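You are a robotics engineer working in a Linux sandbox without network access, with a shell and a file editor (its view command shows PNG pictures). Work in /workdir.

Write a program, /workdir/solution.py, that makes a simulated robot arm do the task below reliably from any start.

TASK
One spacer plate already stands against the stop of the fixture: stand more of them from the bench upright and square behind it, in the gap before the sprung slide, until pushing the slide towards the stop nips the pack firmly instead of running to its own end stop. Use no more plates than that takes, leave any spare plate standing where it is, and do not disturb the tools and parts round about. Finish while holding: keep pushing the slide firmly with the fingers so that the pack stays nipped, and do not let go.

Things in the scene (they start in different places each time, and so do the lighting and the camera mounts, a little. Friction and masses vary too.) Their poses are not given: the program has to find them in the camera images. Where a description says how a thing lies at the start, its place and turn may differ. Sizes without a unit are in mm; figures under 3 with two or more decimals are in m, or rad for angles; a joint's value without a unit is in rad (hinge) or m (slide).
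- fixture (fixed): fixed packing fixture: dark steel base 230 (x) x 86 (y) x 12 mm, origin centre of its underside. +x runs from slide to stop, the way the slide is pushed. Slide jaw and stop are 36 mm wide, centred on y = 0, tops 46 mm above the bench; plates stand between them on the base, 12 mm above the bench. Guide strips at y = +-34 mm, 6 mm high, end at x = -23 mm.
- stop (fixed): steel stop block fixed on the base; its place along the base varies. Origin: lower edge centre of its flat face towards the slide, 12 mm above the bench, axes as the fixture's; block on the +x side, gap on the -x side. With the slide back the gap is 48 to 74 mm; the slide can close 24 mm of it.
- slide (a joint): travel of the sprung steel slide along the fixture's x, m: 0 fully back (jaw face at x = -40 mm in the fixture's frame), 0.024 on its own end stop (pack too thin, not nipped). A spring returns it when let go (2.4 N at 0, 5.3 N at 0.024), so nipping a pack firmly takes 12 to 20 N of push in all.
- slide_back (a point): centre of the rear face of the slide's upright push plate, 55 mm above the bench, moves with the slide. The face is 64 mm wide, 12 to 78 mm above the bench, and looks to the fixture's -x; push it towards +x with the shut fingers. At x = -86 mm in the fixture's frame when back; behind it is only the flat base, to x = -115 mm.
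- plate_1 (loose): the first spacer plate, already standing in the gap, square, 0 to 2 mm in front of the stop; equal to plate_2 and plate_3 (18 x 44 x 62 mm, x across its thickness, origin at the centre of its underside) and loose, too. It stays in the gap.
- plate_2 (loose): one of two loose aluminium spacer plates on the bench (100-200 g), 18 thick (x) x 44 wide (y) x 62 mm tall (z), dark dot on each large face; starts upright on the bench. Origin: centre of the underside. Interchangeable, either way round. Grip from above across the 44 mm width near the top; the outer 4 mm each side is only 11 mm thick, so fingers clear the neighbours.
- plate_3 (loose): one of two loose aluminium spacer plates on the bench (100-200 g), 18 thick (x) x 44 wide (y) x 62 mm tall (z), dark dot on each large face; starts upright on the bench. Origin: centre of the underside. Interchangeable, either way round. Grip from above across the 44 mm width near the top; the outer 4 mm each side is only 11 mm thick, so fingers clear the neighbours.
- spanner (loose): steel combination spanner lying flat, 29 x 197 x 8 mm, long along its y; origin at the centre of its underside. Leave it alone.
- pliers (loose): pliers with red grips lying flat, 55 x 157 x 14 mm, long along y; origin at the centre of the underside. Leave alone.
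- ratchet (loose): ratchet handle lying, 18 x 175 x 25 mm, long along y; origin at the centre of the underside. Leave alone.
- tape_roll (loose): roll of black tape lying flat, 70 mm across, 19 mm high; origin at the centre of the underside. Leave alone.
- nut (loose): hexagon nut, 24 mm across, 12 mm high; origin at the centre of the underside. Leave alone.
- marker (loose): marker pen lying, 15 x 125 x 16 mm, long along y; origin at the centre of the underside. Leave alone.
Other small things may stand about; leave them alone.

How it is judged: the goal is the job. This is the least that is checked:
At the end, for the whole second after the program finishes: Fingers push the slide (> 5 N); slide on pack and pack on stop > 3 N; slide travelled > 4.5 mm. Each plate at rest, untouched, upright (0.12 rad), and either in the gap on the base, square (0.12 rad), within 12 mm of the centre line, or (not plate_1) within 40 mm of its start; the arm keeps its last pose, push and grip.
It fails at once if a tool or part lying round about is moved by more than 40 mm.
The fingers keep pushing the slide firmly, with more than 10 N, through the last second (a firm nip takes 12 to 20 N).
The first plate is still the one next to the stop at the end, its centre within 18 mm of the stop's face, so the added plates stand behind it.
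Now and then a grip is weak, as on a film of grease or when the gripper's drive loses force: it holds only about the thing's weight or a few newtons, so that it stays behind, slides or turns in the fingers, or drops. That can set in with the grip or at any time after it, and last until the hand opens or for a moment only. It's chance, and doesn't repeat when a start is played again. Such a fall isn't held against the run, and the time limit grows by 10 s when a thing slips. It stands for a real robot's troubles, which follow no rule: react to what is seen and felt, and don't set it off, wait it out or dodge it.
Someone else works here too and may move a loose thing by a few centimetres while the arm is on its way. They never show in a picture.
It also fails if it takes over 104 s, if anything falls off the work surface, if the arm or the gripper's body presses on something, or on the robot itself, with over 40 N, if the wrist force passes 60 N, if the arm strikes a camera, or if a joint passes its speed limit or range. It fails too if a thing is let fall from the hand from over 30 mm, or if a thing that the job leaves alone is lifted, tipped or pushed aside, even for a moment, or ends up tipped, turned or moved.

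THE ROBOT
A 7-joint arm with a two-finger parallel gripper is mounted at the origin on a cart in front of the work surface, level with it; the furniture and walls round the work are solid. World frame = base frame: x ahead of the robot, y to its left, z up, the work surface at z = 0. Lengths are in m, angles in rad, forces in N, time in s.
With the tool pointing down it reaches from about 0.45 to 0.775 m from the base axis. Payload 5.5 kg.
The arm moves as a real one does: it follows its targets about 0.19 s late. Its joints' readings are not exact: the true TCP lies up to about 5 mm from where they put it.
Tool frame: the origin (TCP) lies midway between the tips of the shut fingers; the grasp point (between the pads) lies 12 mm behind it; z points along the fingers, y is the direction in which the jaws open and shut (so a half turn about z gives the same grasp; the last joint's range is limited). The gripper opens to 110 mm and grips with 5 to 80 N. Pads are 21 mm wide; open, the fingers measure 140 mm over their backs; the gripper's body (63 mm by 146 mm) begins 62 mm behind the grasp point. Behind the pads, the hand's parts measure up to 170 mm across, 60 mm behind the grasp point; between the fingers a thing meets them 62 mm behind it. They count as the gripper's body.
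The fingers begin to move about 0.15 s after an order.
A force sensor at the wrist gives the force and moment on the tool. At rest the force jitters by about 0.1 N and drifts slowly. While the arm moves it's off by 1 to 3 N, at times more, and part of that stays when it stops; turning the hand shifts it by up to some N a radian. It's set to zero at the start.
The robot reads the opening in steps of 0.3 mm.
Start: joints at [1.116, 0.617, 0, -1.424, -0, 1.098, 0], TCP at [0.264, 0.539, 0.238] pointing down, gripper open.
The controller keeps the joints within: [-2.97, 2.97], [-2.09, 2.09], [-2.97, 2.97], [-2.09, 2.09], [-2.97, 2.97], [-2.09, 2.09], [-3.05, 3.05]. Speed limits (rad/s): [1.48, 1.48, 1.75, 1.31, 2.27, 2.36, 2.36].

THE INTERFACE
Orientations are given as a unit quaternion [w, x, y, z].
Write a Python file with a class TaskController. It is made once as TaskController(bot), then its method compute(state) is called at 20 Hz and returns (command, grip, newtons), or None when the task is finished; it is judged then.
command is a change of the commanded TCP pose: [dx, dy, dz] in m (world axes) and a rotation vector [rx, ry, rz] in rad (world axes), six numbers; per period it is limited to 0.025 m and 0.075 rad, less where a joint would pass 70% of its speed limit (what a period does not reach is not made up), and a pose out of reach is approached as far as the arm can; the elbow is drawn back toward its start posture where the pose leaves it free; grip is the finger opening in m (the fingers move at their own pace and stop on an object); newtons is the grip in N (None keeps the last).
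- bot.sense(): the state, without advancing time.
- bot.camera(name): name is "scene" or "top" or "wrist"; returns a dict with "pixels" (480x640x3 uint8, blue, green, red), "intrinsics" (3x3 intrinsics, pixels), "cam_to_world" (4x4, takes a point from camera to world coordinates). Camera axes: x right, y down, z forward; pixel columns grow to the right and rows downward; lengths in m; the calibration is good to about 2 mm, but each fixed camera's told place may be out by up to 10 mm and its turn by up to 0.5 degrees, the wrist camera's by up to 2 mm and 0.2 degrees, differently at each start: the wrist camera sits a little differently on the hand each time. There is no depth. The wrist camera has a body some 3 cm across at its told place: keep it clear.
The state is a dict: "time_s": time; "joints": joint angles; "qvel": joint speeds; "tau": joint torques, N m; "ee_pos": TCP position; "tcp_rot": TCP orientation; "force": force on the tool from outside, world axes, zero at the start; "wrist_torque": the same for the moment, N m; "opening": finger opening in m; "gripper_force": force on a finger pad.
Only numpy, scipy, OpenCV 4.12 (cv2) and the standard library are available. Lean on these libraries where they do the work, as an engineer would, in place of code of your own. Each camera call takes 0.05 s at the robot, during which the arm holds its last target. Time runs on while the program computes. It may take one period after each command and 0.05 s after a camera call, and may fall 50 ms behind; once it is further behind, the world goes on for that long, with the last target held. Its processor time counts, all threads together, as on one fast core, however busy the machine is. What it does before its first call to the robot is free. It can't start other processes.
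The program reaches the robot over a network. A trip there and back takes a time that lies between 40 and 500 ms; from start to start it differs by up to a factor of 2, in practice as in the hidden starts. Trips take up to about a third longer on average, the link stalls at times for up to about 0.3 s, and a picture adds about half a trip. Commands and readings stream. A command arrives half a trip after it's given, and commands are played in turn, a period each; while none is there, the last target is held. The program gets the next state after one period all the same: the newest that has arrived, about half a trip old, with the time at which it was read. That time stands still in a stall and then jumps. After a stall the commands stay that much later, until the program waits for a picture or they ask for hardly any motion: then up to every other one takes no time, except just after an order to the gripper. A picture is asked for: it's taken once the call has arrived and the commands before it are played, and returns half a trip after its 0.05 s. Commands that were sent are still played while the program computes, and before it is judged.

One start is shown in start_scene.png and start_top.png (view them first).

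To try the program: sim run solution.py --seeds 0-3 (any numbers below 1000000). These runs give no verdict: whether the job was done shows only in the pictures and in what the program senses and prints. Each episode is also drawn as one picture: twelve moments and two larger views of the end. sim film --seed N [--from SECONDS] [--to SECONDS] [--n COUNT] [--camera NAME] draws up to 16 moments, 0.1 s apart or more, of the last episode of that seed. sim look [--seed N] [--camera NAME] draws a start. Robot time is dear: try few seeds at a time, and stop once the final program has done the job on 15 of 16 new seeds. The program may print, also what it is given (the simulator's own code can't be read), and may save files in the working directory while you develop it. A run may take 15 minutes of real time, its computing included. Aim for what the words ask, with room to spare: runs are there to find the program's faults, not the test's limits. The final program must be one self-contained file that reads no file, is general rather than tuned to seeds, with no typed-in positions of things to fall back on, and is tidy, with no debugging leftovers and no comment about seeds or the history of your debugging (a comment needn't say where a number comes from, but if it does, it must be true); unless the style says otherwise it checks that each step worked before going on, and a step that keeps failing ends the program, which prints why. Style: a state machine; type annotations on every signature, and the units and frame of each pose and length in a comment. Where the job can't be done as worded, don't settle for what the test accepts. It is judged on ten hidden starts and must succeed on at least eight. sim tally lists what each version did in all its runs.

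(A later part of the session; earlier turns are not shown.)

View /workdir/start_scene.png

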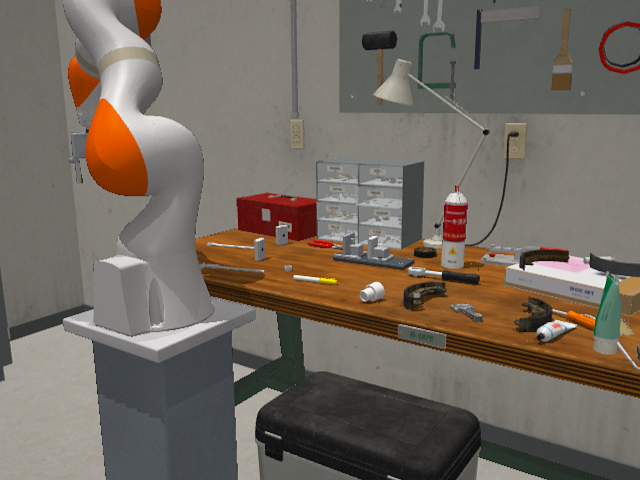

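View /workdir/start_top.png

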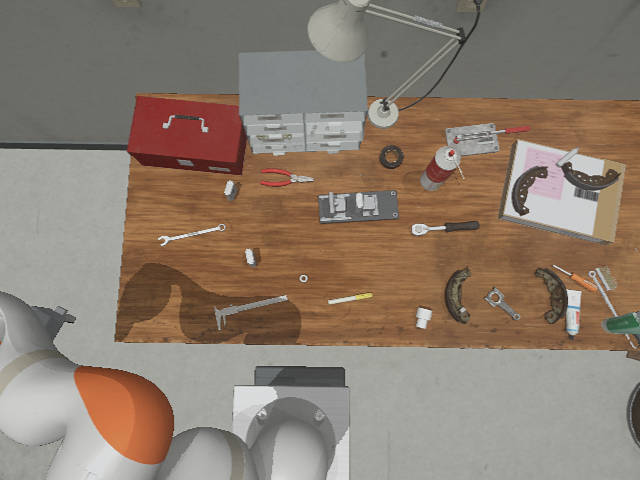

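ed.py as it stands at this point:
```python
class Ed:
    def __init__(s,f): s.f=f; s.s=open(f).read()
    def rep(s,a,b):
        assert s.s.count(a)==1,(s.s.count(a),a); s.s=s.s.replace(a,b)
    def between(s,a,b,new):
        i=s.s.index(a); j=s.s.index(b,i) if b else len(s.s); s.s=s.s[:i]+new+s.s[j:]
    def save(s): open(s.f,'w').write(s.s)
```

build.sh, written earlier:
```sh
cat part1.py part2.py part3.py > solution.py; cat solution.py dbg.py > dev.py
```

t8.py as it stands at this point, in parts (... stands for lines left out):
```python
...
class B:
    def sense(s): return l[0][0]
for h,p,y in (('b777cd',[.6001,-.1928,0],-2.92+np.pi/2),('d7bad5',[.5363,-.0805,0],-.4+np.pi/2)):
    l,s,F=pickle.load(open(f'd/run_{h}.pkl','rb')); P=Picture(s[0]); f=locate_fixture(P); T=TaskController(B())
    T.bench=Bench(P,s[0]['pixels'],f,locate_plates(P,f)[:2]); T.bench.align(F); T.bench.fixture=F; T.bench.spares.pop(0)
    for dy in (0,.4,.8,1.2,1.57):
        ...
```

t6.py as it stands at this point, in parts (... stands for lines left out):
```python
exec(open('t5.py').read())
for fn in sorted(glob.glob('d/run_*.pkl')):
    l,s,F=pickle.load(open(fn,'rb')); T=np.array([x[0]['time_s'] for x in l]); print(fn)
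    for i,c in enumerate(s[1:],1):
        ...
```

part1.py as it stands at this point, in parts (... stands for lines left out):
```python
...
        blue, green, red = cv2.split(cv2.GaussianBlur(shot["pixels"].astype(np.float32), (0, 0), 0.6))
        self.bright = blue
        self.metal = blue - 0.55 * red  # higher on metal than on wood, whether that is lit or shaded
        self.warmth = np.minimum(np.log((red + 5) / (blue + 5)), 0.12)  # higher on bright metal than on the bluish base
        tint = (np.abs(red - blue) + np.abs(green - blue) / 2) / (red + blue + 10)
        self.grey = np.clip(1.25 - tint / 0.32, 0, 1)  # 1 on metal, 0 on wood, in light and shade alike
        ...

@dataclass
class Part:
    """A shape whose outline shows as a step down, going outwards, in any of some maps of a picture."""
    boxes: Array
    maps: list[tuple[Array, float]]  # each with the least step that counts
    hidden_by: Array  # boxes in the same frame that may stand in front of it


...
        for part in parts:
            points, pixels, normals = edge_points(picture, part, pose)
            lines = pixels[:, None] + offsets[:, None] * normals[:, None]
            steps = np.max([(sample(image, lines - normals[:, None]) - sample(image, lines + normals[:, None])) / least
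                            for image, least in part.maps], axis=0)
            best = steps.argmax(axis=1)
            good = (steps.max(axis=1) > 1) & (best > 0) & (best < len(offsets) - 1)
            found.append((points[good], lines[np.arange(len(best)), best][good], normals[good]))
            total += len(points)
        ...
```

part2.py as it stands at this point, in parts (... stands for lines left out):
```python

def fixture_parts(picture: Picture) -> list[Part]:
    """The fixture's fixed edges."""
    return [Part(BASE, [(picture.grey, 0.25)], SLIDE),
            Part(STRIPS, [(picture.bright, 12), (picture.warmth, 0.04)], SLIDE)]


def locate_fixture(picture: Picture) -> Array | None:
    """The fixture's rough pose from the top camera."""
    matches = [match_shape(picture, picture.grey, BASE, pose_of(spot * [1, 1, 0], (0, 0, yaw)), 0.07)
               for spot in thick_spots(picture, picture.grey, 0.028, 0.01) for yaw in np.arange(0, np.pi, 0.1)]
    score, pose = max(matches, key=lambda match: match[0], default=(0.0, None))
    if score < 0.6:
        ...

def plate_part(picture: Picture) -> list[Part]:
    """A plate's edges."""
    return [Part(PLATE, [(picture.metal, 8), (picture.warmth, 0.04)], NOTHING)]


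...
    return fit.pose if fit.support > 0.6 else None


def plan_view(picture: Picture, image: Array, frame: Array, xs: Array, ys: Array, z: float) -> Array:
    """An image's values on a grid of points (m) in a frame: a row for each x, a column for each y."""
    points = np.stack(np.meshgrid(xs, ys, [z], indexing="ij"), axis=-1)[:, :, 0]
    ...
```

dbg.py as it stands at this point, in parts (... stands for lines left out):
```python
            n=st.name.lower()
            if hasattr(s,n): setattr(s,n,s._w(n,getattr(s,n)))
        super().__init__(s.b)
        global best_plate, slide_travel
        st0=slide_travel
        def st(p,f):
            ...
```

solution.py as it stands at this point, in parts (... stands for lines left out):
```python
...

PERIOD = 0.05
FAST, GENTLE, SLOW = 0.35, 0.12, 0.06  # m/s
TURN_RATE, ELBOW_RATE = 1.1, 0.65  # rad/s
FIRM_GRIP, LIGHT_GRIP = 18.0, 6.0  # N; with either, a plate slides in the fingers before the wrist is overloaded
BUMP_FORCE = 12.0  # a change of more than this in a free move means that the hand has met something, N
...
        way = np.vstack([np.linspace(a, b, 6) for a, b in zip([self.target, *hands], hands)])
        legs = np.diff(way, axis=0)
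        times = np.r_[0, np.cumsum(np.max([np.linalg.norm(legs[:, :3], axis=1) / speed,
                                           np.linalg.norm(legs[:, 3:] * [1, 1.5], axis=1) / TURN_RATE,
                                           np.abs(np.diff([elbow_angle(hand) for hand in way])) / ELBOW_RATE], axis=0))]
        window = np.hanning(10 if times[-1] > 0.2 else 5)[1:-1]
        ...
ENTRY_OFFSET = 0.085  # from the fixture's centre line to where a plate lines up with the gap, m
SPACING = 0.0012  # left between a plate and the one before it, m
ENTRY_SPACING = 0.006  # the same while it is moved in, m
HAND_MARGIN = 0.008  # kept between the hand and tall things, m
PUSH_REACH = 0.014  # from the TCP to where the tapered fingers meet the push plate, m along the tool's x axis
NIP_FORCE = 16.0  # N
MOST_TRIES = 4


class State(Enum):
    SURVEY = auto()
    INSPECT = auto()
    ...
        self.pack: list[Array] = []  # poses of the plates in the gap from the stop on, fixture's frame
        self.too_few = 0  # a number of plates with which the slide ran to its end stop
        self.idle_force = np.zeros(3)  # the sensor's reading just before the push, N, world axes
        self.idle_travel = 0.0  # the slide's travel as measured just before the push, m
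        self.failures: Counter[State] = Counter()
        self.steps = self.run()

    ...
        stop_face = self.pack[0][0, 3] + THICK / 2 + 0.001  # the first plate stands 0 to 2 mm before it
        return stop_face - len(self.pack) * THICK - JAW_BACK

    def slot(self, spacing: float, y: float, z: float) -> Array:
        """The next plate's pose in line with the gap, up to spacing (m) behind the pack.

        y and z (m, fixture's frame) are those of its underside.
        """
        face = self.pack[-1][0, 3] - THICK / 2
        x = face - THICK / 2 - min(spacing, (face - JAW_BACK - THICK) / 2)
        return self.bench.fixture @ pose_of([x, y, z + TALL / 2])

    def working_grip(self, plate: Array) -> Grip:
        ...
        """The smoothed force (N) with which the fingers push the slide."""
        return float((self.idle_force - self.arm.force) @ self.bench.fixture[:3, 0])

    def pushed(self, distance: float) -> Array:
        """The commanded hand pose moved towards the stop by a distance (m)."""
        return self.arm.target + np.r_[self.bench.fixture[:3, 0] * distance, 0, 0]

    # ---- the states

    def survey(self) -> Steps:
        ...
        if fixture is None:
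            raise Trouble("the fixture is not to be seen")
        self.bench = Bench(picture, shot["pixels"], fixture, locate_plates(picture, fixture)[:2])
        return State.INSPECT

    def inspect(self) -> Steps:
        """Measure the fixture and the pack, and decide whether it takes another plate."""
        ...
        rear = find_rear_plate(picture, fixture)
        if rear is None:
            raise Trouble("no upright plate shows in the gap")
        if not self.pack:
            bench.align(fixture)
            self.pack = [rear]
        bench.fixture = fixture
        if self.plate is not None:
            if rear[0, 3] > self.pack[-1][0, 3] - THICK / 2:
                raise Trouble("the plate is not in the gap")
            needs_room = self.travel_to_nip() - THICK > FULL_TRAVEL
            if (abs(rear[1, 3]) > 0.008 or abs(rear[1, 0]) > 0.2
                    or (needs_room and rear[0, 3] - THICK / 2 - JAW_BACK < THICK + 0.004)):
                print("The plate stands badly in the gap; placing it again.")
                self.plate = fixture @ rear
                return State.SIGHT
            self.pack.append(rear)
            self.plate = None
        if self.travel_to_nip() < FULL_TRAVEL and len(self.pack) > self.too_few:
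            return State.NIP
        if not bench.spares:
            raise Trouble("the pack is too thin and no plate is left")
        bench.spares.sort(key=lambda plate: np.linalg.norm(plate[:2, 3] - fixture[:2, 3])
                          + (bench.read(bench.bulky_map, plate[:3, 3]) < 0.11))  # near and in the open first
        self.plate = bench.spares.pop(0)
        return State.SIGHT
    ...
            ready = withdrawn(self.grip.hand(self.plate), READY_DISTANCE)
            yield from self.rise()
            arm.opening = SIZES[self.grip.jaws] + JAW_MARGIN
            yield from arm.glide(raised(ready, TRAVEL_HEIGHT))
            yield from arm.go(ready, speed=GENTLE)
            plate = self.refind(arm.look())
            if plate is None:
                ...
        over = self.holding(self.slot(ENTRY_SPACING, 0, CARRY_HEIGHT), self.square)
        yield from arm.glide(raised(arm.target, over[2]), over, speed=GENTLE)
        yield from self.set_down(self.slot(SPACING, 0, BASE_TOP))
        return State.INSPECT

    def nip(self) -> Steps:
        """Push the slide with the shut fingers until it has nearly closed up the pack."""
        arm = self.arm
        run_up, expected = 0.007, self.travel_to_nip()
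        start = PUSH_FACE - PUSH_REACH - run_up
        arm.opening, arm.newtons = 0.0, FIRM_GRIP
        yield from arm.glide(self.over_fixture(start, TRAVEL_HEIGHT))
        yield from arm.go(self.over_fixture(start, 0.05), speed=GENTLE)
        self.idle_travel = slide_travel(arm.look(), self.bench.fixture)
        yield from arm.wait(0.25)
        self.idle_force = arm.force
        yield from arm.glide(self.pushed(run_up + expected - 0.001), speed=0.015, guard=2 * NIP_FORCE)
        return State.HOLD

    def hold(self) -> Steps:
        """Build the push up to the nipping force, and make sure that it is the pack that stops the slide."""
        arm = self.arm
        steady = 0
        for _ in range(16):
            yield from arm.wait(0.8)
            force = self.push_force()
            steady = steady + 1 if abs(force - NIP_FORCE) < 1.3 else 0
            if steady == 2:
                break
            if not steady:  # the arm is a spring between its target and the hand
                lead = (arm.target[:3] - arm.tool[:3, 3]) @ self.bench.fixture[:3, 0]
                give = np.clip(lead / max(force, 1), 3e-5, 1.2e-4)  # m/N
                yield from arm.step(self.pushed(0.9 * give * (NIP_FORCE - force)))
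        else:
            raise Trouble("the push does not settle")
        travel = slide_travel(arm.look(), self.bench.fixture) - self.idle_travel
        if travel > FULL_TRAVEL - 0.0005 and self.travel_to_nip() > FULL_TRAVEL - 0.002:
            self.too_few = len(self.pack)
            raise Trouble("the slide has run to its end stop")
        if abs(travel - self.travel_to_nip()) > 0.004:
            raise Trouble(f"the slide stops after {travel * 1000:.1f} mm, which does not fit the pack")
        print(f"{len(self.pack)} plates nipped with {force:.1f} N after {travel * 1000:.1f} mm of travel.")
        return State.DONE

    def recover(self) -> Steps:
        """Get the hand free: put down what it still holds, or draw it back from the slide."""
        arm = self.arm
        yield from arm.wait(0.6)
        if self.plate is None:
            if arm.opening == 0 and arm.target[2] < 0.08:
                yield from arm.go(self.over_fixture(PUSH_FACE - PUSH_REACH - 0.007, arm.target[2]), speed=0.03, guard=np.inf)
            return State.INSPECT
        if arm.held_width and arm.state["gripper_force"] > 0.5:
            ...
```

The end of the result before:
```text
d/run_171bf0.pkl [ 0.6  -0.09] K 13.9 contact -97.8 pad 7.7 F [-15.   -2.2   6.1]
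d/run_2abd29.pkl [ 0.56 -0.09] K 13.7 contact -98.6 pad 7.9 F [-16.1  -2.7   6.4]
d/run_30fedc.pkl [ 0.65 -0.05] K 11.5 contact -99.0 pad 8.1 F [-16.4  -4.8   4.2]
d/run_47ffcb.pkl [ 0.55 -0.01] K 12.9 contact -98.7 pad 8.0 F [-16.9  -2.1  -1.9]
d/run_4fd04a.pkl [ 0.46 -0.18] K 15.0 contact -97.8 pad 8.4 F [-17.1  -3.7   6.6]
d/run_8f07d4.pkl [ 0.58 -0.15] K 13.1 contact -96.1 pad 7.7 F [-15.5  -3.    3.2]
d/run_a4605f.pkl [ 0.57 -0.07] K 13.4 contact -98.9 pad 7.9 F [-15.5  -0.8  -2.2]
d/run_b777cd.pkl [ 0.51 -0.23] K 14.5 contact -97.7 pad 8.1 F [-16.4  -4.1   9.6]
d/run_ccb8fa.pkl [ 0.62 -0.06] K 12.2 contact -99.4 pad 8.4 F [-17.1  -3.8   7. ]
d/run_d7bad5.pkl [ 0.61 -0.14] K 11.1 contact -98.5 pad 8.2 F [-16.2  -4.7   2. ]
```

```bash
cd /workdir; python3 - <<'E'
from ed import Ed
e=Ed('part3.py')
e.rep("PUSH_REACH = 0.014 ","PUSH_REACH = 0.0125 ")
e.rep("NIP_FORCE = 16.0  # N\n","RUN_UP = 0.008  # from where the fingers come down to where they meet the push plate, m\nNIP_FORCE = 16.0  # N\nNIP_STIFFNESS = 14e3  # of the arm against the nipped pack, N/m\n")
e.between("        run_up, expected = 0.007","        arm.opening, arm.newtons = 0.0","        expected, start = self.travel_to_nip(), PUSH_FACE - PUSH_REACH - RUN_UP\n")
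e.between("        yield from arm.glide(self.pushed(run_up + expected","        return State.HOLD",'''        yield from arm.glide(self.pushed(RUN_UP + expected - 0.0035), speed=0.02, guard=2 * NIP_FORCE)
        yield from arm.wait(0.25)
        left = expected - (slide_travel(arm.look(), self.bench.fixture) - self.idle_travel)
        yield from arm.glide(self.pushed(np.clip(left, 0, 0.0055)), speed=0.01, guard=2 * NIP_FORCE)
''')
e.between("            if not steady:  # the arm","        else:\n            raise Trouble(\"the push","            if not steady:\n                yield from arm.step(self.pushed((NIP_FORCE - force) / NIP_STIFFNESS))\n")
e.rep("PUSH_FACE - PUSH_REACH - 0.007","PUSH_FACE - PUSH_REACH - RUN_UP")
e.rep("legs[:, 3:] * [1, 1.5], axis=1) / TURN_RATE","legs[:, 3:] / [TURN_RATE, TILT_RATE], axis=1)")
e.rep("TURN_RATE, ELBOW_RATE = 1.1, 0.65","TURN_RATE, TILT_RATE, ELBOW_RATE = 1.1, 0.55, 0.65")
e.rep('''            yield from arm.glide(raised(ready, TRAVEL_HEIGHT))
''','''            tilting = abs(ready[4] - arm.target[4]) > 0.3  # the arm may fall behind; it must catch up before coming down
            yield from (arm.go if tilting else arm.glide)(raised(ready, TRAVEL_HEIGHT))
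''')
e.save()
E
sh build.sh; sim run dev.py --seeds 20-31 > o1.txt; grep -v -e '  travel' -e drawn -e survey  -e 'nip->' -e 'grasp->' -e 'carry->' -e 'insert->' -e 'sight->' -e 'inspect->SIGHT' -e printed -e 'hold->' o1.txt
```

```text
seed 20: ran (92.02 s, 1.32 s of it while the program computed)
  peaks (forces smoothed over 0.04 s; joint_speed as a share of its limit): {'wrist_N': 18.02, 'joint_speed': 0.55}; upsets: ['plate_2 was moved 26 mm at 1.8 s']
    42.4 inspect->NIP fix [ 0.4908 -0.1821  0.002 ] -1.511 pack [([16.0, -2.0], -0.0), ([-3.8, 0.0], -0.0), ([-23.6, 0.0], -0.0)] trav 12.0
    52.3 s, HOLD: the slide stops after 18.2 mm, which does not fit the pack
    54.4 recover->INSPECT 
    56.5 inspect->NIP fix [ 0.4908 -0.1821  0.0021] -1.511 pack [([16.0, -2.0], -0.0), ([-3.8, 0.0], -0.0), ([-23.6, 0.0], -0.0)] trav 12.0
    64.6 s, HOLD: the slide stops after 6.8 mm, which does not fit the pack
    66.7 recover->INSPECT 
    68.9 inspect->NIP fix [ 0.4908 -0.1821  0.002 ] -1.511 pack [([16.0, -2.0], -0.0), ([-3.8, 0.0], -0.0), ([-23.6, 0.0], -0.0)] trav 12.0
    77.1 s, HOLD: the slide stops after 2.6 mm, which does not fit the pack
    79.4 recover->INSPECT 
    81.5 inspect->NIP fix [ 0.4908 -0.1821  0.002 ] -1.511 pack [([16.0, -2.0], -0.0), ([-3.8, 0.0], -0.0), ([-23.6, 0.0], -0.0)] trav 12.0
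    90.5 s, HOLD: the slide stops after -0.4 mm, which does not fit the pack
    Giving up: HOLD keeps failing.
    saved 2c7b79
seed 21: ran (39.68 s, 0.63 s of it while the program computed)
  peaks (forces smoothed over 0.04 s; joint_speed as a share of its limit): {'wrist_N': 18.66, 'joint_speed': 0.48}
    10.6 s, CARRY: the plate slipped out of the fingers
    12.0 recover->SIGHT [0.6282 0.1846 0.0298] up 2 -2.83 z[0. 0. 1.] 1 0.00
    28.1 inspect->NIP fix [ 0.5731 -0.1919  0.0002] -1.438 pack [([-0.8, -3.0], -0.0), ([-21.0, 0.5], -0.0)] trav 13.2
    2 plates nipped with 16.3 N after 14.2 mm of travel.
    saved a1ac95
seed 22: ran (60.95 s, 0.87 s of it while the program computed)
  peaks (forces smoothed over 0.04 s; joint_speed as a share of its limit): {'wrist_N': 17.71, 'joint_speed': 0.48}
    19.5 inspect->NIP fix [ 0.5343 -0.0465 -0.0004] -1.470 pack [([9.0, 0.5], -0.0), ([-10.4, 1.0], -0.0)] trav 23.0
    29.9 s, HOLD: the slide has run to its end stop
    32.2 recover->INSPECT 
    50.0 inspect->NIP fix [ 0.5343 -0.0467 -0.0006] -1.470 pack [([9.0, 0.5], -0.0), ([-10.4, 1.0], -0.0), ([-30.4, 0.5], -0.0)] trav 5.0
    3 plates nipped with 16.1 N after 5.8 mm of travel.
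    saved dccbc5
seed 23: stopped at 104.01 s: out of time (104.01 s, 1.39 s of it while the program computed)
  peaks (forces smoothed over 0.04 s; joint_speed as a share of its limit): {'wrist_N': 11.13, 'joint_speed': 0.49}; upsets: ['plate_2 was moved 27 mm at 2.1 s']
    The plate stands badly in the gap; placing it again.
    The plate stands badly in the gap; placing it again.
    The plate stands badly in the gap; placing it again.
    The plate stands badly in the gap; placing it again.
    The plate stands badly in the gap; placing it again.
    The plate stands badly in the gap; placing it again.
    The plate stands badly in the gap; placing it again.
seed 24: ran (56.63 s, 1.0 s of it while the program computed)
  peaks (forces smoothed over 0.04 s; joint_speed as a share of its limit): {'wrist_N': 19.11, 'joint_speed': 0.49}; upsets: ['plate_2 was moved 35 mm at 2.7 s']
       hold 5 [3. 0. 5.] [2.3707 1.3134 3.8151] -0.015
    44.4 inspect->NIP fix [ 0.5585 -0.1854 -0.0008] -1.432 pack [([19.0, -1.5], -0.0), ([-0.8, 0.5], -0.0), ([-20.6, -1.5], -0.0)] trav 15.0
    3 plates nipped with 16.7 N after 15.4 mm of travel.
    saved e7589a
seed 25: ran (88.23 s, 0.82 s of it while the program computed)
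  peaks (forces smoothed over 0.04 s; joint_speed as a share of its limit): {'wrist_N': 4.99, 'joint_speed': 0.5}
    4.5 inspect->NIP fix [ 0.6231 -0.2066  0.0011] -1.784 pack [([-32.7, -19.6], 0.27)] trav -0.7
    22.0 s, HOLD: the push does not settle
    23.9 recover->INSPECT 
    26.1 inspect->NIP fix [ 0.623  -0.2069  0.0009] -1.784 pack [([-32.7, -19.6], 0.27)] trav -0.7
    43.6 s, HOLD: the push does not settle
    45.4 recover->INSPECT 
    47.6 inspect->NIP fix [ 0.623  -0.2069  0.0011] -1.784 pack [([-32.7, -19.6], 0.27)] trav -0.7
    65.0 s, HOLD: the push does not settle
    67.1 recover->INSPECT 
    69.2 inspect->NIP fix [ 0.623  -0.2068  0.0011] -1.784 pack [([-32.7, -19.6], 0.27)] trav -0.7
    86.7 s, HOLD: the push does not settle
    Giving up: HOLD keeps failing.
    saved 76fba0
seed 26: ran (64.4 s, 1.21 s of it while the program computed)
  peaks (forces smoothed over 0.04 s; joint_speed as a share of its limit): {'wrist_N': 17.14, 'joint_speed': 0.58}
    34.2 shift->SIGHT [0.6663 0.2114 0.0328] up 2 -2.87 z[-0. -0.  1.] 0 -0.15
    52.9 inspect->NIP fix [ 0.6468 -0.1079  0.0014] -1.438 pack [([18.6, -2.0], -0.0), ([-1.2, 0.0], -0.0), ([-21.0, 0.0], -0.0)] trav 14.6
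    3 plates nipped with 15.7 N after 15.2 mm of travel.
    saved 9f8eca
seed 27: ran (49.58 s, 1.06 s of it while the program computed)
  peaks (forces smoothed over 0.04 s; joint_speed as a share of its limit): {'wrist_N': 16.77, 'joint_speed': 0.46}; upsets: ['plate_2 was moved 32 mm at 2.2 s']
    37.9 inspect->NIP fix [ 0.5477 -0.0254 -0.0007] -1.669 pack [([21.4, 2.5], -0.0), ([1.6, 2.5], -0.0), ([-18.0, 2.0], -0.0)] trav 17.4
    3 plates nipped with 15.9 N after 18.4 mm of travel.
    saved 13eb59
seed 28: ran (46.61 s, 1.18 s of it while the program computed)
  peaks (forces smoothed over 0.04 s; joint_speed as a share of its limit): {'wrist_N': 16.72, 'joint_speed': 0.49}
    35.9 inspect->NIP fix [ 0.5737 -0.0062 -0.0007] -1.411 pack [([14.4, 1.0], -0.0), ([-5.8, 0.0], -0.0), ([-25.6, -0.5], -0.0)] trav 10.4
    3 plates nipped with 15.9 N after 10.6 mm of travel.
    saved 8b30fe
seed 29: ran (39.1 s, 0.71 s of it while the program computed)
  peaks (forces smoothed over 0.04 s; joint_speed as a share of its limit): {'wrist_N': 19.21, 'joint_speed': 0.52}
    25.3 inspect->NIP fix [ 0.4544 -0.2451  0.0007] -1.584 pack [([3.0, 0.0], -0.0), ([-16.0, 0.5], -0.0)] trav 17.0
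    2 plates nipped with 16.7 N after 13.0 mm of travel.
    saved 9cc805
seed 30: ran (49.7 s, 0.87 s of it while the program computed)
  peaks (forces smoothed over 0.04 s; joint_speed as a share of its limit): {'wrist_N': 18.09, 'joint_speed': 0.51}
    38.5 inspect->NIP fix [ 0.5056 -0.1288 -0.0012] -1.508 pack [([18.0, 0.5], -0.0), ([-1.4, 0.0], -0.0), ([-21.2, 0.0], -0.0)] trav 14.0
    3 plates nipped with 16.8 N after 14.4 mm of travel.
    saved 83c978
seed 31: ran (28.99 s, 0.61 s of it while the program computed)
  peaks (forces smoothed over 0.04 s; joint_speed as a share of its limit): {'wrist_N': 16.44, 'joint_speed': 0.47}; upsets: ['plate_2 was moved 18 mm at 5.6 s']
       hold 4 [ 3. -0.  5.] [ 2.7407 -1.8291  4.0825] -0.008
    18.6 inspect->NIP fix [ 0.5492 -0.0701  0.0004] -1.581 pack [([-0.2, 0.0], -0.0), ([-19.6, 0.5], -0.0)] trav 13.8
    2 plates nipped with 16.0 N after 13.8 mm of travel.
    saved ffbf1d
12 run
```

```bash
cd /workdir; grep -A30 'seed 23: s' o1.txt | head -22; cat > t10.py <<'E'
exec(open('t5.py').read())
L=lambda h:pickle.load(open(f'd/run_{h}.pkl','rb'))
out=[]
def last(h,k):
    s=L(h)[1]; return [c for c in s if c['state']['opening']<.01 and c['name']=='wrist'][k]
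z=lambda c:cv2.resize(c['pixels'][100:430,180:460],None,fx=1.7,fy=1.7,interpolation=cv2.INTER_CUBIC)
cv2.imwrite('m.png',np.hstack([z(last('2c7b79',0)),z(last('2c7b79',2)),z(last('9cc805',0)),z(L('76fba0')[1][1])]))
for fn in sorted(glob.glob('d/run_*.pkl')):
    l,s,F=pickle.load(open(fn,'rb')); ax=F[:3,0]
    X=[((x[0]['ee_pos']-F[:3,3])@ax*1e3,x[0]['gripper_force'],-x[0]['force']@ax,x[2]) for x in l if x[2] in('nip','hold') and x[0]['ee_pos'][2]<.055]
    r=[]
    for i in range(1,len(X)):
        if X[i][1]>.5 and X[i-1][1]<=.5: r.append(['c',round(X[i-1][0],1),round(X[i][0],1),round(X[i-1][2],1),round(X[i][2],1),round(X[i][1],1)])
        if X[i][3]=='hold' and (i==len(X)-1 or X[i+1][3]=='nip'): r.append(['end',round(X[i][0],1)])
    print(fn,*[[a if isinstance(a,str) else float(a) for a in q] for q in r[:4]])
E
python3 t10.py
```

View /workdir/m.png

```text
seed 23: stopped at 104.01 s: out of time (104.01 s, 1.39 s of it while the program computed)
  peaks (forces smoothed over 0.04 s; joint_speed as a share of its limit): {'wrist_N': 11.13, 'joint_speed': 0.49}; upsets: ['plate_2 was moved 27 mm at 2.1 s']
  printed:
    0.0 survey->INSPECT 
    3.5 inspect->SIGHT fix [ 0.5134 -0.0325  0.001 ] -1.797 pack [([14.4, -0.5], -0.0)] trav 46.4
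    6.0 sight->GRASP [0.4588 0.1662 0.0317] up 2 3.11 z[0. 0. 1.] 1 0.00
    8.2 grasp->CARRY 
    13.7 carry->INSERT 
    18.1 insert->INSPECT 
    19.3 inspect->SIGHT fix [ 0.5134 -0.0324  0.0011] -1.797 pack [([14.4, -0.5], -0.0), ([-5.2, 1.0], -0.0)] trav 28.4
    24.4 sight->GRASP [0.6288 0.3481 0.0317] up 2 -3.04 z[0. 0. 1.] 1 0.00
    26.6 grasp->CARRY 
    32.2 carry->INSERT 
    36.8 insert->INSPECT 
    The plate stands badly in the gap; placing it again.
    38.0 inspect->SIGHT fix [ 0.5135 -0.0324  0.0008] -1.797 pack [([14.4, -0.5], -0.0), ([-5.2, 1.0], -0.0)] trav 28.4
    41.8 sight->GRASP [ 0.5196 -0.0079  0.0438] up 2 -0.23 z[0. 0. 1.] 1 0.00
    44.0 grasp->INSERT 
    47.5 insert->INSPECT 
    The plate stands badly in the gap; placing it again.
    48.8 inspect->SIGHT fix [ 0.5134 -0.0326  0.001 ] -1.797 pack [([14.4, -0.5], -0.0), ([-5.2, 1.0], -0.0)] trav 28.4
    52.2 sight->GRASP [ 0.5194 -0.0086  0.044 ] up 2 -0.23 z[0. 0. 1.] 1 0.00
d/run_13eb59.pkl ['c', -98.5, -97.6, 0.8, 2.5, 1.3] ['end', -79.4]
d/run_171bf0.pkl ['c', -98.4, -97.8, -0.6, 2.7, 1.5] ['end', -89.9]
d/run_2abd29.pkl ['c', -99.6, -98.6, 0.0, 0.6, 1.6] ['end', -81.8]
d/run_2c7b79.pkl ['c', -98.8, -97.9, -0.2, 3.5, 1.5] ['end', -85.0] ['c', -99.0, -98.0, -0.1, 2.9, 1.5] ['end', -85.0]
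d/run_30fedc.pkl ['c', -99.9, -99.0, 0.7, 3.8, 1.4] ['end', -81.4]
d/run_47ffcb.pkl ['c', -99.2, -98.7, 0.7, 3.9, 1.6] ['end', -83.9]
d/run_4fd04a.pkl ['c', -98.8, -97.8, 0.0, 3.5, 1.5] ['end', -78.5]
d/run_76fba0.pkl ['c', -99.0, -98.9, 0.3, 3.1, 1.4] ['end', -88.8] ['c', -99.0, -98.9, 0.4, 3.0, 1.5] ['end', -88.4]
d/run_83c978.pkl ['c', -98.9, -98.3, 0.5, 3.1, 1.5] ['end', -84.3]
d/run_8b30fe.pkl ['c', -97.3, -96.2, 0.6, 3.9, 1.6] ['end', -86.1]
d/run_8f07d4.pkl ['c', -97.0, -96.1, -0.2, 3.1, 1.5] ['end', -83.0]
d/run_9cc805.pkl ['c', -99.1, -98.2, -0.0, 3.6, 1.6] ['end', -81.7]
d/run_9f8eca.pkl ['c', -100.9, -100.0, 1.0, 2.1, 1.1] ['end', -84.8]
d/run_a1ac95.pkl ['c', -98.1, -97.4, 0.2, 1.7, 1.1] ['end', -83.4]
d/run_a4605f.pkl ['c', -99.7, -98.9, -0.3, 4.0, 1.5] ['end', -91.4]
d/run_a48d4a.pkl
d/run_b777cd.pkl ['c', -99.1, -97.7, 0.1, 3.2, 1.5] ['end', -78.6]
d/run_ccb8fa.pkl ['c', -100.1, -99.4, 0.2, 5.7, 2.7] ['end', -80.8]
d/run_d7bad5.pkl ['c', -99.4, -98.5, 0.1, 4.0, 1.3] ['end', -76.3]
d/run_dccbc5.pkl ['c', -99.7, -98.6, -0.1, 4.3, 1.2] ['end', -74.7] ['c', -98.9, -98.3, -0.5, 2.7, 1.4] ['end', -92.6]
d/run_e7589a.pkl ['c', -97.2, -96.7, -0.1, 1.9, 1.0] ['end', -81.2]
d/run_ffbf1d.pkl ['c', -97.5, -96.7, 0.0, 2.8, 1.4] ['end', -83.2]
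```

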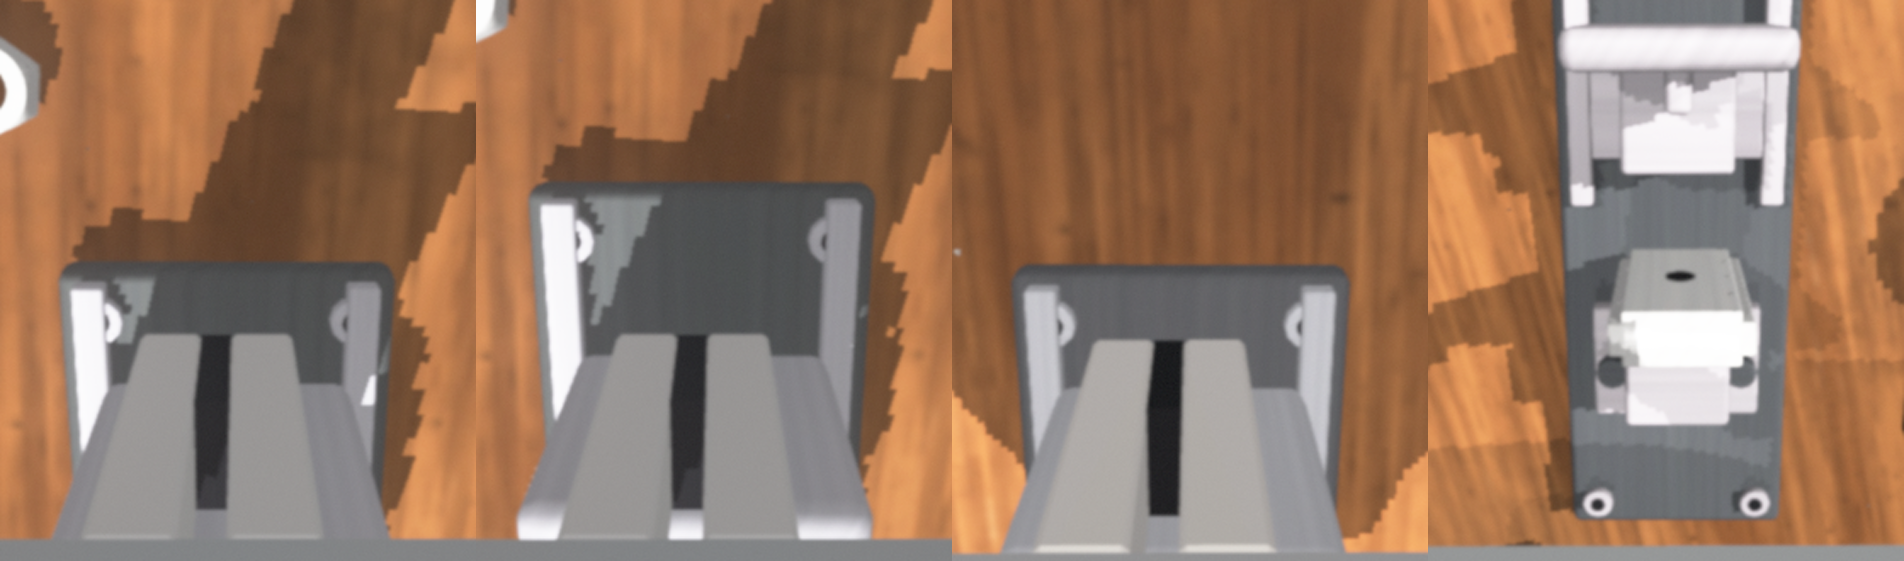

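```bash
cd /workdir; python3 - <<'E'
from ed import Ed
e=Ed('part1.py')
e.between("        self.warmth =","        tint =","")
e.rep('''as a step down, going outwards, in any of some maps of a picture."""
    boxes: Array
    maps: list[tuple[Array, float]]  # each with the least step that counts
''','''in a map of a picture as a step down, going outwards."""
    boxes: Array
    image: Array
    contrast: float  # the least step that counts
''')
e.between("            steps = np.max([(sample","            best =","            steps = sample(part.image, lines - normals[:, None]) - sample(part.image, lines + normals[:, None])\n")
e.rep("(steps.max(axis=1) > 1)","(steps.max(axis=1) > part.contrast)")
e.save()
e=Ed('part2.py')
e.between("[Part(BASE, [(","\n\n\ndef locate_fixture","[Part(BASE, picture.grey, 0.25, SLIDE), Part(STRIPS, picture.bright, 12, SLIDE)]")
e.rep("[(picture.metal, 8), (picture.warmth, 0.04)]","picture.metal, 8")
e.between("def plan_view",None,'''def find_dots(picture: Picture, fixture: Array) -> list[tuple[float, Array]]:
    """How dark, from 0 to 1, and where (m, fixture's frame) the spots are that may be dots of plates in the gap."""
    xs, ys = np.arange(JAW_BACK - 0.002, 0.024, 0.0002), np.arange(-0.04, 0.04, 0.0005)
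    heights = PACK_CENTRE + np.r_[np.linspace(-0.005, 0.005, 7), 0.013, 0.019]  # across a dot, and above it
    points = np.stack(np.meshgrid(heights, xs, ys, indexing="ij")).transpose(1, 2, 3, 0)[..., [1, 2, 0]]
    values = sample(picture.bright, picture.project(apply(fixture, points)))
    level, above = values[:7].mean(axis=0), values[7:].mean(axis=0)
    flank = cv2.blur(level, (9, 1))
    around = np.min([flank[:, :-44], flank[:, 44:], cv2.blur(above, (21, 1))[:, 22:-22]], axis=0)
    darkness = 1 - cv2.blur(level, (21, 1))[:, 22:-22] / (around + 1)
    xs, ys = np.meshgrid(xs, ys[22:-22], indexing="ij")
    darkness[(xs < JAW_BACK + 0.008) & (np.abs(ys) > 0.014)] = 0  # the dark slots beside the jaw
    peaks = (darkness > 0.1) & (darkness == maximum_filter(darkness, 41))
    return [(depth, np.array([x, y, PACK_CENTRE])) for depth, x, y in zip(darkness[peaks], xs[peaks], ys[peaks])]


def find_rear_plate(picture: Picture, fixture: Array) -> Array | None:
    """The pose, in the fixture's frame, of the upright plate in the gap that is nearest to the slide.

    A plate's outline can be lost against the base, so this goes by the dot on its face and by the
    edge between that face and its brighter top, which must lie straight above the dot.
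    """
    lines = [pose_of([shift, 0, 0], (0, 0, yaw))
             for shift in np.arange(-0.0016, 0.0017, 0.0002) for yaw in np.arange(-0.42, 0.43, 0.03)]
    edge = list(itertools.product((-0.0006, 0.0006), np.linspace(-0.016, 0.016, 17), (TALL / 2,)))
    edges = np.array([apply(line, edge) for line in lines])
    found = []
    for depth, dot in find_dots(picture, fixture):
        before, after = np.split(sample(picture.bright, picture.project(apply(fixture, dot + edges))), 2, axis=1)
        rise = np.quantile((after - before) / (after + before + 1), 0.35, axis=1)
        if rise.max() > 0.01:
            found.append((depth * min(rise.max(), 0.03), pose_of(dot) @ lines[rise.argmax()]))
        elif depth > 0.25 and abs(dot[1]) < 0.01:  # the top may be lit just as the face is
            found.append((depth * 0.01, pose_of(dot)))
    return max(found, key=lambda face: face[0])[1] @ pose_of([THICK / 2, 0, 0]) if found else None
''')
e.rep("    points = np.stack(np.meshgrid(heights, xs, ys, indexing=\"ij\")).transpose(1, 2, 3, 0)[..., [1, 2, 0]]\n    values = sample(picture.bright, picture.project(apply(fixture, points)))\n    level, above = values[:7].mean(axis=0), values[7:].mean(axis=0)",
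"    points = np.stack(np.meshgrid(xs, ys, heights, indexing=\"ij\"), axis=-1)\n    values = sample(picture.bright, picture.project(apply(fixture, points)))\n    level, above = values[..., :7].mean(axis=2), values[..., 7:].mean(axis=2)")
e.save()
e=Ed('part3.py')
e.rep("RUN_UP = 0.008","RUN_UP = 0.007")
e.rep("HAND_MARGIN = 0.008","LEAST_PLAY = 0.0045  # that a plate needs between the pack and the jaw to go in, m\nHAND_MARGIN = 0.008")
e.rep("        self.idle_travel = 0.0  # the slide's travel as measured just before the push, m\n","        self.contact = 0.0  # TCP x where the fingers met the slide, m, fixture's frame\n")
e.rep('''    def slot(self''','''    def play(self) -> float:
        """What one more plate would leave free (m) between the pack, as it stands, and the jaw."""
        return self.pack[-1][0, 3] - THICK / 2 - JAW_BACK - THICK

    def slot(self''')
e.rep('''        face = self.pack[-1][0, 3] - THICK / 2
        x = face - THICK / 2 - min(spacing, (face - JAW_BACK - THICK) / 2)
''','''        x = self.pack[-1][0, 3] - THICK - min(spacing, self.play() / 2)
''')
e.between("    def pushed(","    # ---- the states",'''    def push_place(self) -> float:
        """The measured x of the TCP, m, fixture's frame."""
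        return float(apply(np.linalg.inv(self.bench.fixture), self.arm.tool[:3, 3])[0])

''')
e.rep("NIP_FORCE = 16.0","PUSH_HEIGHT = 0.05  # of the TCP above the bench, m\nNIP_FORCE = 16.0")
e.between("        if not self.pack:\n            bench.align","        if not bench.spares:",'''        if not self.pack:
            if rear[0, 3] - THICK / 2 - JAW_BACK < FULL_TRAVEL:
                raise Trouble("what looks like the first plate is too near the slide")
            bench.align(fixture)
            self.pack = [rear]
        bench.fixture = fixture
        if self.plate is not None:
            if rear[0, 3] > self.pack[-1][0, 3] - THICK / 2:
                raise Trouble("the plate is not in the gap")
            if abs(rear[1, 3]) > 0.008 or abs(rear[1, 0]) > 0.2:
                self.plate = fixture @ rear
                raise Trouble("the plate stands askew in the gap", State.SIGHT)
            self.pack.append(rear)
            self.plate = None
        self.pack[-1] = rear
        # Where it is a near thing, the slide decides; running to its end stop, it also makes room for a plate.
        if len(self.pack) > self.too_few and (self.travel_to_nip() < FULL_TRAVEL or self.play() < LEAST_PLAY):
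            return State.NIP
        if self.play() < LEAST_PLAY:
            raise Trouble("the pack is too thin, but there is no room for another plate")
''')
e.between("    def nip(","    def recover(",'''    def nip(self) -> Steps:
        """Feel for the slide with the shut fingers, and push it until it has nearly closed up the pack."""
        arm = self.arm
        start = PUSH_FACE - PUSH_REACH - RUN_UP
        arm.opening, arm.newtons = 0.0, FIRM_GRIP
        yield from arm.glide(self.over_fixture(start, TRAVEL_HEIGHT))
        yield from arm.go(self.over_fixture(start, PUSH_HEIGHT), speed=GENTLE)
        yield from arm.wait(0.5)
        self.idle_force = arm.force
        for tick in range(round(4.0 / PERIOD)):
            before = self.push_place()
            yield from arm.step(self.over_fixture(start + min(0.008 * tick * PERIOD, RUN_UP + 0.004), PUSH_HEIGHT))
            if arm.state["gripper_force"] > 0.5 and self.push_force() > 0.2 or self.push_force() > 2.0:
                break
        else:
            raise Trouble("the fingers do not meet the slide")
        self.contact = (before + self.push_place()) / 2
        near = self.over_fixture(self.contact + min(self.travel_to_nip(), FULL_TRAVEL), PUSH_HEIGHT)
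        yield from arm.glide(near, speed=0.015, guard=2 * NIP_FORCE)
        return State.HOLD

    def hold(self) -> Steps:
        """Build the push up to the nipping force, and make sure that it is the pack that stops the slide."""
        arm = self.arm
        steady = 0
        for _ in range(12):
            yield from arm.wait(0.8)
            short = NIP_FORCE - self.push_force()
            steady = steady + 1 if abs(short) < 1.3 else 0
            if steady == 2:
                break
            if not steady:
                yield from arm.step(arm.target + np.r_[self.bench.fixture[:3, 0], 0, 0] * short / NIP_STIFFNESS)
        else:
            raise Trouble("the push does not settle")
        travel, expected = self.push_place() - self.contact, self.travel_to_nip()
        if abs(travel - min(expected, FULL_TRAVEL)) > 0.0035:
            raise Trouble(f"the slide stops after {travel * 1000:.1f} mm, which does not fit the pack")
        if (travel > FULL_TRAVEL - 0.0003 and expected > FULL_TRAVEL - 0.002) or expected > FULL_TRAVEL + 0.0005:
            self.too_few = len(self.pack)
            raise Trouble("the slide has run to its end stop")
        print(f"{len(self.pack)} plates nipped with {self.push_force():.1f} N after {travel * 1000:.1f} mm of travel.")
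        return State.DONE

''')
e.rep('''            if arm.state["gripper_force"] > 0.5 and self.push_force() > 0.2 or self.push_force() > 2.0:''','''            if arm.state["gripper_force"] > 0.5 or self.push_force() > 2.0:''')
e.rep("                raise Trouble(\"the plate stands askew in the gap\", State.SIGHT)","                raise Trouble(\"the plate stands askew in the gap\")")
e.rep('''            return State.INSPECT
        plate = find_plate''','''            self.plate = bench.fixture @ rear
            return State.INSPECT if stands_true(rear) else State.SIGHT
        plate = find_plate''')
e.rep("if abs(rear[1, 3]) > 0.008 or abs(rear[1, 0]) > 0.2:","if not stands_true(rear):")
e.rep("class State(Enum):",'''def stands_true(plate: Array) -> bool:
    """Whether a plate (pose in the fixture's frame) is near enough to central and square for the slide to do the rest."""
    return abs(plate[1, 3]) < 0.008 and abs(plate[1, 0]) < 0.2


class State(Enum):''')
e.save()
e=Ed('dbg.py'); e.between("        global best_plate","    def _w",""); e.save()
E
sh build.sh; cat > t6.py <<'E'
exec(open('t5.py').read())
for fn in sorted(glob.glob('d/run_*.pkl')):
    l,s,F=pickle.load(open(fn,'rb'))
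    for i,c in enumerate(s[1:],1):
        P=pic(c); loc=apply(np.linalg.inv(F),P.tool[:3,3])
        if .13<loc[2]<.19 and abs(loc[1])<.02 and c['state']['opening']>.1:
            f=find_fixture(P,F);t=time.time(); r=find_rear_plate(P,f);t=time.time()-t
            print(fn[6:12],i,round(fit_outline(P,fixture_parts(P),f,(0,1,2,5)).support,2),None if r is None else ((r[:2,3]*1e3).round(1).tolist(),round(heading(r[:3,0]),2)),[(round(float(d),2),(p[:2]*1e3).round().tolist()) for d,p in find_dots(P,f)],round(t,2))
E
python3 t6.py
```

```text
13eb59 1 0.89 ([21.4, 2.5], -0.0) [(0.14, [-39.0, -14.0]), (0.26, [3.0, -16.0]), (0.44, [13.0, 3.0]), (0.1, [19.0, -21.0])] 0.1
13eb59 5 0.88 ([1.6, 2.5], -0.0) [(0.12, [-38.0, -14.0]), (0.25, [-16.0, -16.0]), (0.43, [-7.0, 3.0]), (0.16, [-4.0, -19.0])] 0.07
13eb59 10 0.86 ([-18.0, 2.0], -0.0) [(0.25, [-32.0, -19.0]), (0.41, [-27.0, 2.0]), (0.11, [-23.0, -19.0])] 0.08
171bf0 1 0.77 ([11.6, 3.0], -0.0) [(0.39, [3.0, 3.0])] 0.07
171bf0 5 0.86 ([-9.0, 0.5], -0.0) [(0.36, [-18.0, 1.0])] 0.07
171bf0 9 0.81 ([-29.2, 0.0], -0.0) [(0.29, [-38.0, 0.0]), (0.16, [-31.0, -21.0]), (0.18, [-31.0, 21.0])] 0.07
2abd29 1 0.78 ([20.2, -0.5], -0.0) [(0.17, [-1.0, 20.0]), (0.47, [11.0, -0.0])] 0.08
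2abd29 6 0.77 ([0.4, 0.0], -0.0) [(0.19, [-18.0, -20.0]), (0.45, [-8.0, 0.0])] 0.08
2abd29 10 0.78 ([-19.6, 0.0], -0.0) [(0.39, [-28.0, 0.0])] 0.08
2c7b79 1 0.89 ([16.0, -2.0], -0.0) [(0.2, [-3.0, 18.0]), (0.34, [7.0, -2.0]), (0.26, [11.0, 24.0])] 0.11
2c7b79 6 0.88 ([-3.8, 0.0], -0.0) [(0.18, [-19.0, 26.0]), (0.32, [-13.0, 0.0]), (0.15, [-5.0, 23.0])] 0.07
2c7b79 10 0.88 ([-23.6, 0.0], -0.0) [(0.29, [-33.0, 0.0])] 0.07
2c7b79 14 0.89 ([-18.6, 0.0], -0.0) [(0.11, [-32.0, 21.0]), (0.28, [-28.0, 0.0]), (0.13, [-20.0, 25.0])] 0.08
2c7b79 18 0.88 ([-18.6, 0.0], -0.0) [(0.11, [-32.0, 21.0]), (0.29, [-28.0, 0.0]), (0.13, [-20.0, 25.0])] 0.07
2c7b79 22 0.89 ([-18.6, 0.0], -0.0) [(0.11, [-32.0, 21.0]), (0.28, [-28.0, 0.0]), (0.12, [-20.0, 25.0])] 0.08
30fedc 1 0.86 ([20.4, 3.0], -0.0) [(0.45, [12.0, 3.0])] 0.08
30fedc 5 0.88 ([-0.4, 1.3], 0.03) [(0.43, [-9.0, 1.0])] 0.07
30fedc 12 0.85 ([-20.2, 0.5], -0.0) [(0.41, [-29.0, 1.0])] 0.07
47ffcb 1 0.84 ([19.0, 2.0], -0.0) [(0.19, [-31.0, -22.0]), (0.29, [-0.0, -21.0]), (0.36, [11.0, 2.0])] 0.08
47ffcb 5 0.85 ([-1.4, 1.0], -0.0) [(0.32, [-10.0, 1.0]), (0.22, [22.0, -12.0])] 0.08
47ffcb 12 0.85 ([-21.8, 0.0], -0.0) [(0.17, [-32.0, 23.0]), (0.31, [-31.0, 0.0]), (0.22, [22.0, -12.0])] 0.08
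4fd04a 1 0.77 ([23.6, -2.2], 0.03) [(0.12, [-0.0, 20.0]), (0.46, [15.0, -2.0])] 0.08
4fd04a 2 0.78 ([23.8, -2.2], 0.03) [(0.13, [-0.0, 20.0]), (0.46, [15.0, -2.0])] 0.08
4fd04a 3 0.77 ([23.8, -2.2], 0.03) [(0.13, [-0.0, 20.0]), (0.46, [15.0, -2.0])] 0.08
4fd04a 7 0.76 ([1.6, 1.0], -0.0) [(0.45, [-7.0, 1.0]), (0.24, [-4.0, 25.0])] 0.07
4fd04a 18 0.77 ([-19.0, 0.5], -0.0) [(0.42, [-28.0, 1.0])] 0.07
76fba0 1 0.89 ([2.8, 1.0], -0.0) [(0.12, [-32.0, 21.0]), (0.43, [-6.0, 1.0])] 0.07
76fba0 4 0.89 ([2.8, 1.0], -0.0) [(0.1, [-36.0, -14.0]), (0.13, [-32.0, 22.0]), (0.43, [-6.0, 1.0])] 0.07
76fba0 7 0.89 ([2.6, 1.0], -0.0) [(0.11, [-36.0, -14.0]), (0.13, [-32.0, 22.0]), (0.43, [-6.0, 1.0])] 0.07
76fba0 10 0.89 ([2.8, 1.0], -0.0) [(0.11, [-36.0, -14.0]), (0.13, [-32.0, 22.0]), (0.43, [-6.0, 1.0])] 0.07
83c978 1 0.85 ([18.0, 0.5], -0.0) [(0.11, [-0.0, -15.0]), (0.46, [9.0, 1.0]), (0.17, [15.0, -24.0]), (0.1, [16.0, 23.0]), (0.12, [24.0, -17.0])] 0.07
83c978 5 0.78 ([-1.4, 0.0], -0.0) [(0.17, [-17.0, -16.0]), (0.44, [-10.0, 0.0])] 0.06
83c978 9 0.85 ([-21.2, 0.0], -0.0) [(0.41, [-30.0, 0.0])] 0.07
8b30fe 1 0.85 ([14.4, 1.0], -0.0) [(0.35, [-5.0, -20.0]), (0.45, [6.0, 1.0])] 0.07
8b30fe 5 0.88 ([-5.8, 0.0], -0.0) [(0.1, [-29.0, -3.0]), (0.25, [-21.0, -21.0]), (0.43, [-14.0, 0.0]), (0.16, [-11.0, -24.0])] 0.07
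8b30fe 9 0.88 ([-25.6, -0.5], -0.0) [(0.4, [-35.0, -0.0]), (0.16, [-28.0, -22.0])] 0.07
8f07d4 1 0.76 ([-0.8, 3.0], -0.0) [(0.26, [-16.0, -20.0]), (0.44, [-10.0, 3.0]), (0.17, [1.0, -22.0]), (0.1, [2.0, 23.0]), (0.11, [21.0, -16.0])] 0.08
8f07d4 12 0.76 ([-20.0, 1.0], -0.0) [(0.42, [-29.0, 1.0]), (0.12, [-19.0, -29.0]), (0.13, [1.0, -22.0])] 0.07
9cc805 1 0.86 ([3.0, 0.0], -0.0) [(0.44, [-6.0, 0.0])] 0.07
9cc805 5 0.79 ([-16.0, 0.5], -0.0) [(0.17, [-32.0, -16.0]), (0.19, [-32.0, 19.0]), (0.42, [-25.0, 1.0])] 0.07
9f8eca 1 0.86 ([18.8, -2.0], -0.0) [(0.44, [10.0, -2.0])] 0.08
9f8eca 5 0.88 ([-1.2, 0.0], -0.0) [(0.42, [-10.0, 0.0])] 0.07
9f8eca 12 0.87 ([-21.2, 0.0], -0.0) [(0.39, [-30.0, 0.0])] 0.07
a1ac95 1 0.79 ([-0.8, -3.0], -0.0) [(0.44, [-9.0, -3.0]), (0.19, [6.0, 14.0]), (0.12, [23.0, 23.0])] 0.08
a1ac95 6 0.82 ([-21.0, 0.5], -0.0) [(0.13, [-39.0, -9.0]), (0.41, [-29.0, 1.0]), (0.12, [-22.0, -18.0]), (0.11, [-22.0, 20.0]), (0.2, [1.0, 23.0]), (0.1, [23.0, 23.0])] 0.08
a4605f 1 0.85 ([11.2, 2.5], -0.0) [(0.23, [-8.0, 23.0]), (0.44, [2.0, 3.0])] 0.07
a4605f 5 0.8 ([-9.0, -0.5], -0.0) [(0.42, [-18.0, -0.0])] 0.07
a4605f 9 0.8 ([-29.2, -1.0], -0.0) [(0.39, [-38.0, -1.0])] 0.07
a48d4a 1 0.88 ([12.2, 2.5], -0.0) [(0.31, [3.0, 3.0])] 0.07
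a48d4a 6 0.87 ([-8.2, 1.5], -0.0) [(0.12, [-22.0, 27.0]), (0.27, [-17.0, 2.0]), (0.19, [-7.0, 25.0])] 0.07
a48d4a 11 0.85 ([-29.6, 1.5], -0.0) [(0.17, [-38.0, 2.0]), (0.18, [-32.0, -20.0]), (0.19, [-31.0, 22.0]), (0.17, [-7.0, 24.0])] 0.08
a48d4a 12 0.9 ([-29.2, 1.0], -0.0) [(0.18, [-38.0, 1.0]), (0.15, [-31.0, -20.0]), (0.14, [-29.0, 22.0])] 0.07
a48d4a 13 0.89 ([-29.6, 1.0], -0.0) [(0.18, [-38.0, 1.0]), (0.15, [-31.0, -20.0]), (0.14, [-29.0, 23.0])] 0.08
a48d4a 14 0.89 ([-29.6, 1.0], -0.0) [(0.18, [-38.0, 1.0]), (0.15, [-31.0, -21.0]), (0.14, [-29.0, 23.0])] 0.07
a48d4a 15 0.89 ([-29.6, 1.0], -0.0) [(0.18, [-38.0, 1.0]), (0.15, [-31.0, -21.0]), (0.14, [-29.0, 23.0])] 0.08
b777cd 1 0.89 ([4.6, 0.5], -0.0) [(0.4, [-4.0, 1.0])] 0.07
b777cd 13 0.9 ([-14.6, 0.0], -0.0) [(0.22, [-31.0, -17.0]), (0.23, [-31.0, 19.0]), (0.39, [-24.0, 0.0])] 0.08
ccb8fa 1 0.79 ([22.2, -3.0], -0.0) [(0.45, [14.0, -3.0])] 0.07
ccb8fa 4 0.82 None [] 0.07
ccb8fa 8 0.79 ([2.2, 1.0], -0.0) [(0.43, [-7.0, 1.0])] 0.08
ccb8fa 15 0.79 ([-18.0, 0.5], -0.0) [(0.25, [-32.0, -16.0]), (0.4, [-27.0, 1.0])] 0.08
d7bad5 1 0.8 ([7.2, 3.0], -0.0) [(0.15, [-13.0, -18.0]), (0.44, [-1.0, 3.0])] 0.08
d7bad5 12 0.79 ([-11.8, 0.5], -0.0) [(0.21, [-29.0, 20.0]), (0.12, [-29.0, -19.0]), (0.41, [-21.0, 1.0])] 0.07
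dccbc5 1 0.86 ([9.2, 0.5], -0.0) [(0.1, [-16.0, 14.0]), (0.17, [-10.0, 21.0]), (0.45, [0.0, 1.0])] 0.07
dccbc5 5 0.87 ([-10.6, 0.7], -0.03) [(0.41, [-19.0, 1.0])] 0.07
dccbc5 9 0.87 ([-7.6, 0.5], -0.0) [(0.41, [-17.0, 1.0])] 0.07
dccbc5 13 0.86 ([-30.4, 0.5], -0.0) [(0.35, [-39.0, 1.0]), (0.28, [-32.0, 21.0]), (0.21, [-31.0, -20.0])] 0.08
e7589a 1 0.84 ([19.0, -1.5], -0.0) [(0.35, [1.0, -24.0]), (0.47, [11.0, -1.0])] 0.07
e7589a 6 0.88 ([-0.8, 0.5], -0.0) [(0.45, [-9.0, 1.0]), (0.15, [-1.0, -24.0])] 0.07
e7589a 10 0.86 ([-20.8, -1.5], -0.0) [(0.42, [-29.0, -1.0]), (0.14, [-24.0, 24.0])] 0.07
ffbf1d 1 0.8 ([-0.2, 0.0], -0.0) [(0.37, [-16.0, -22.0]), (0.42, [-9.0, 0.0]), (0.17, [5.0, 18.0])] 0.07
ffbf1d 5 0.86 ([-19.6, 0.5], -0.0) [(0.38, [-29.0, 1.0]), (0.23, [-19.0, -24.0])] 0.07
```

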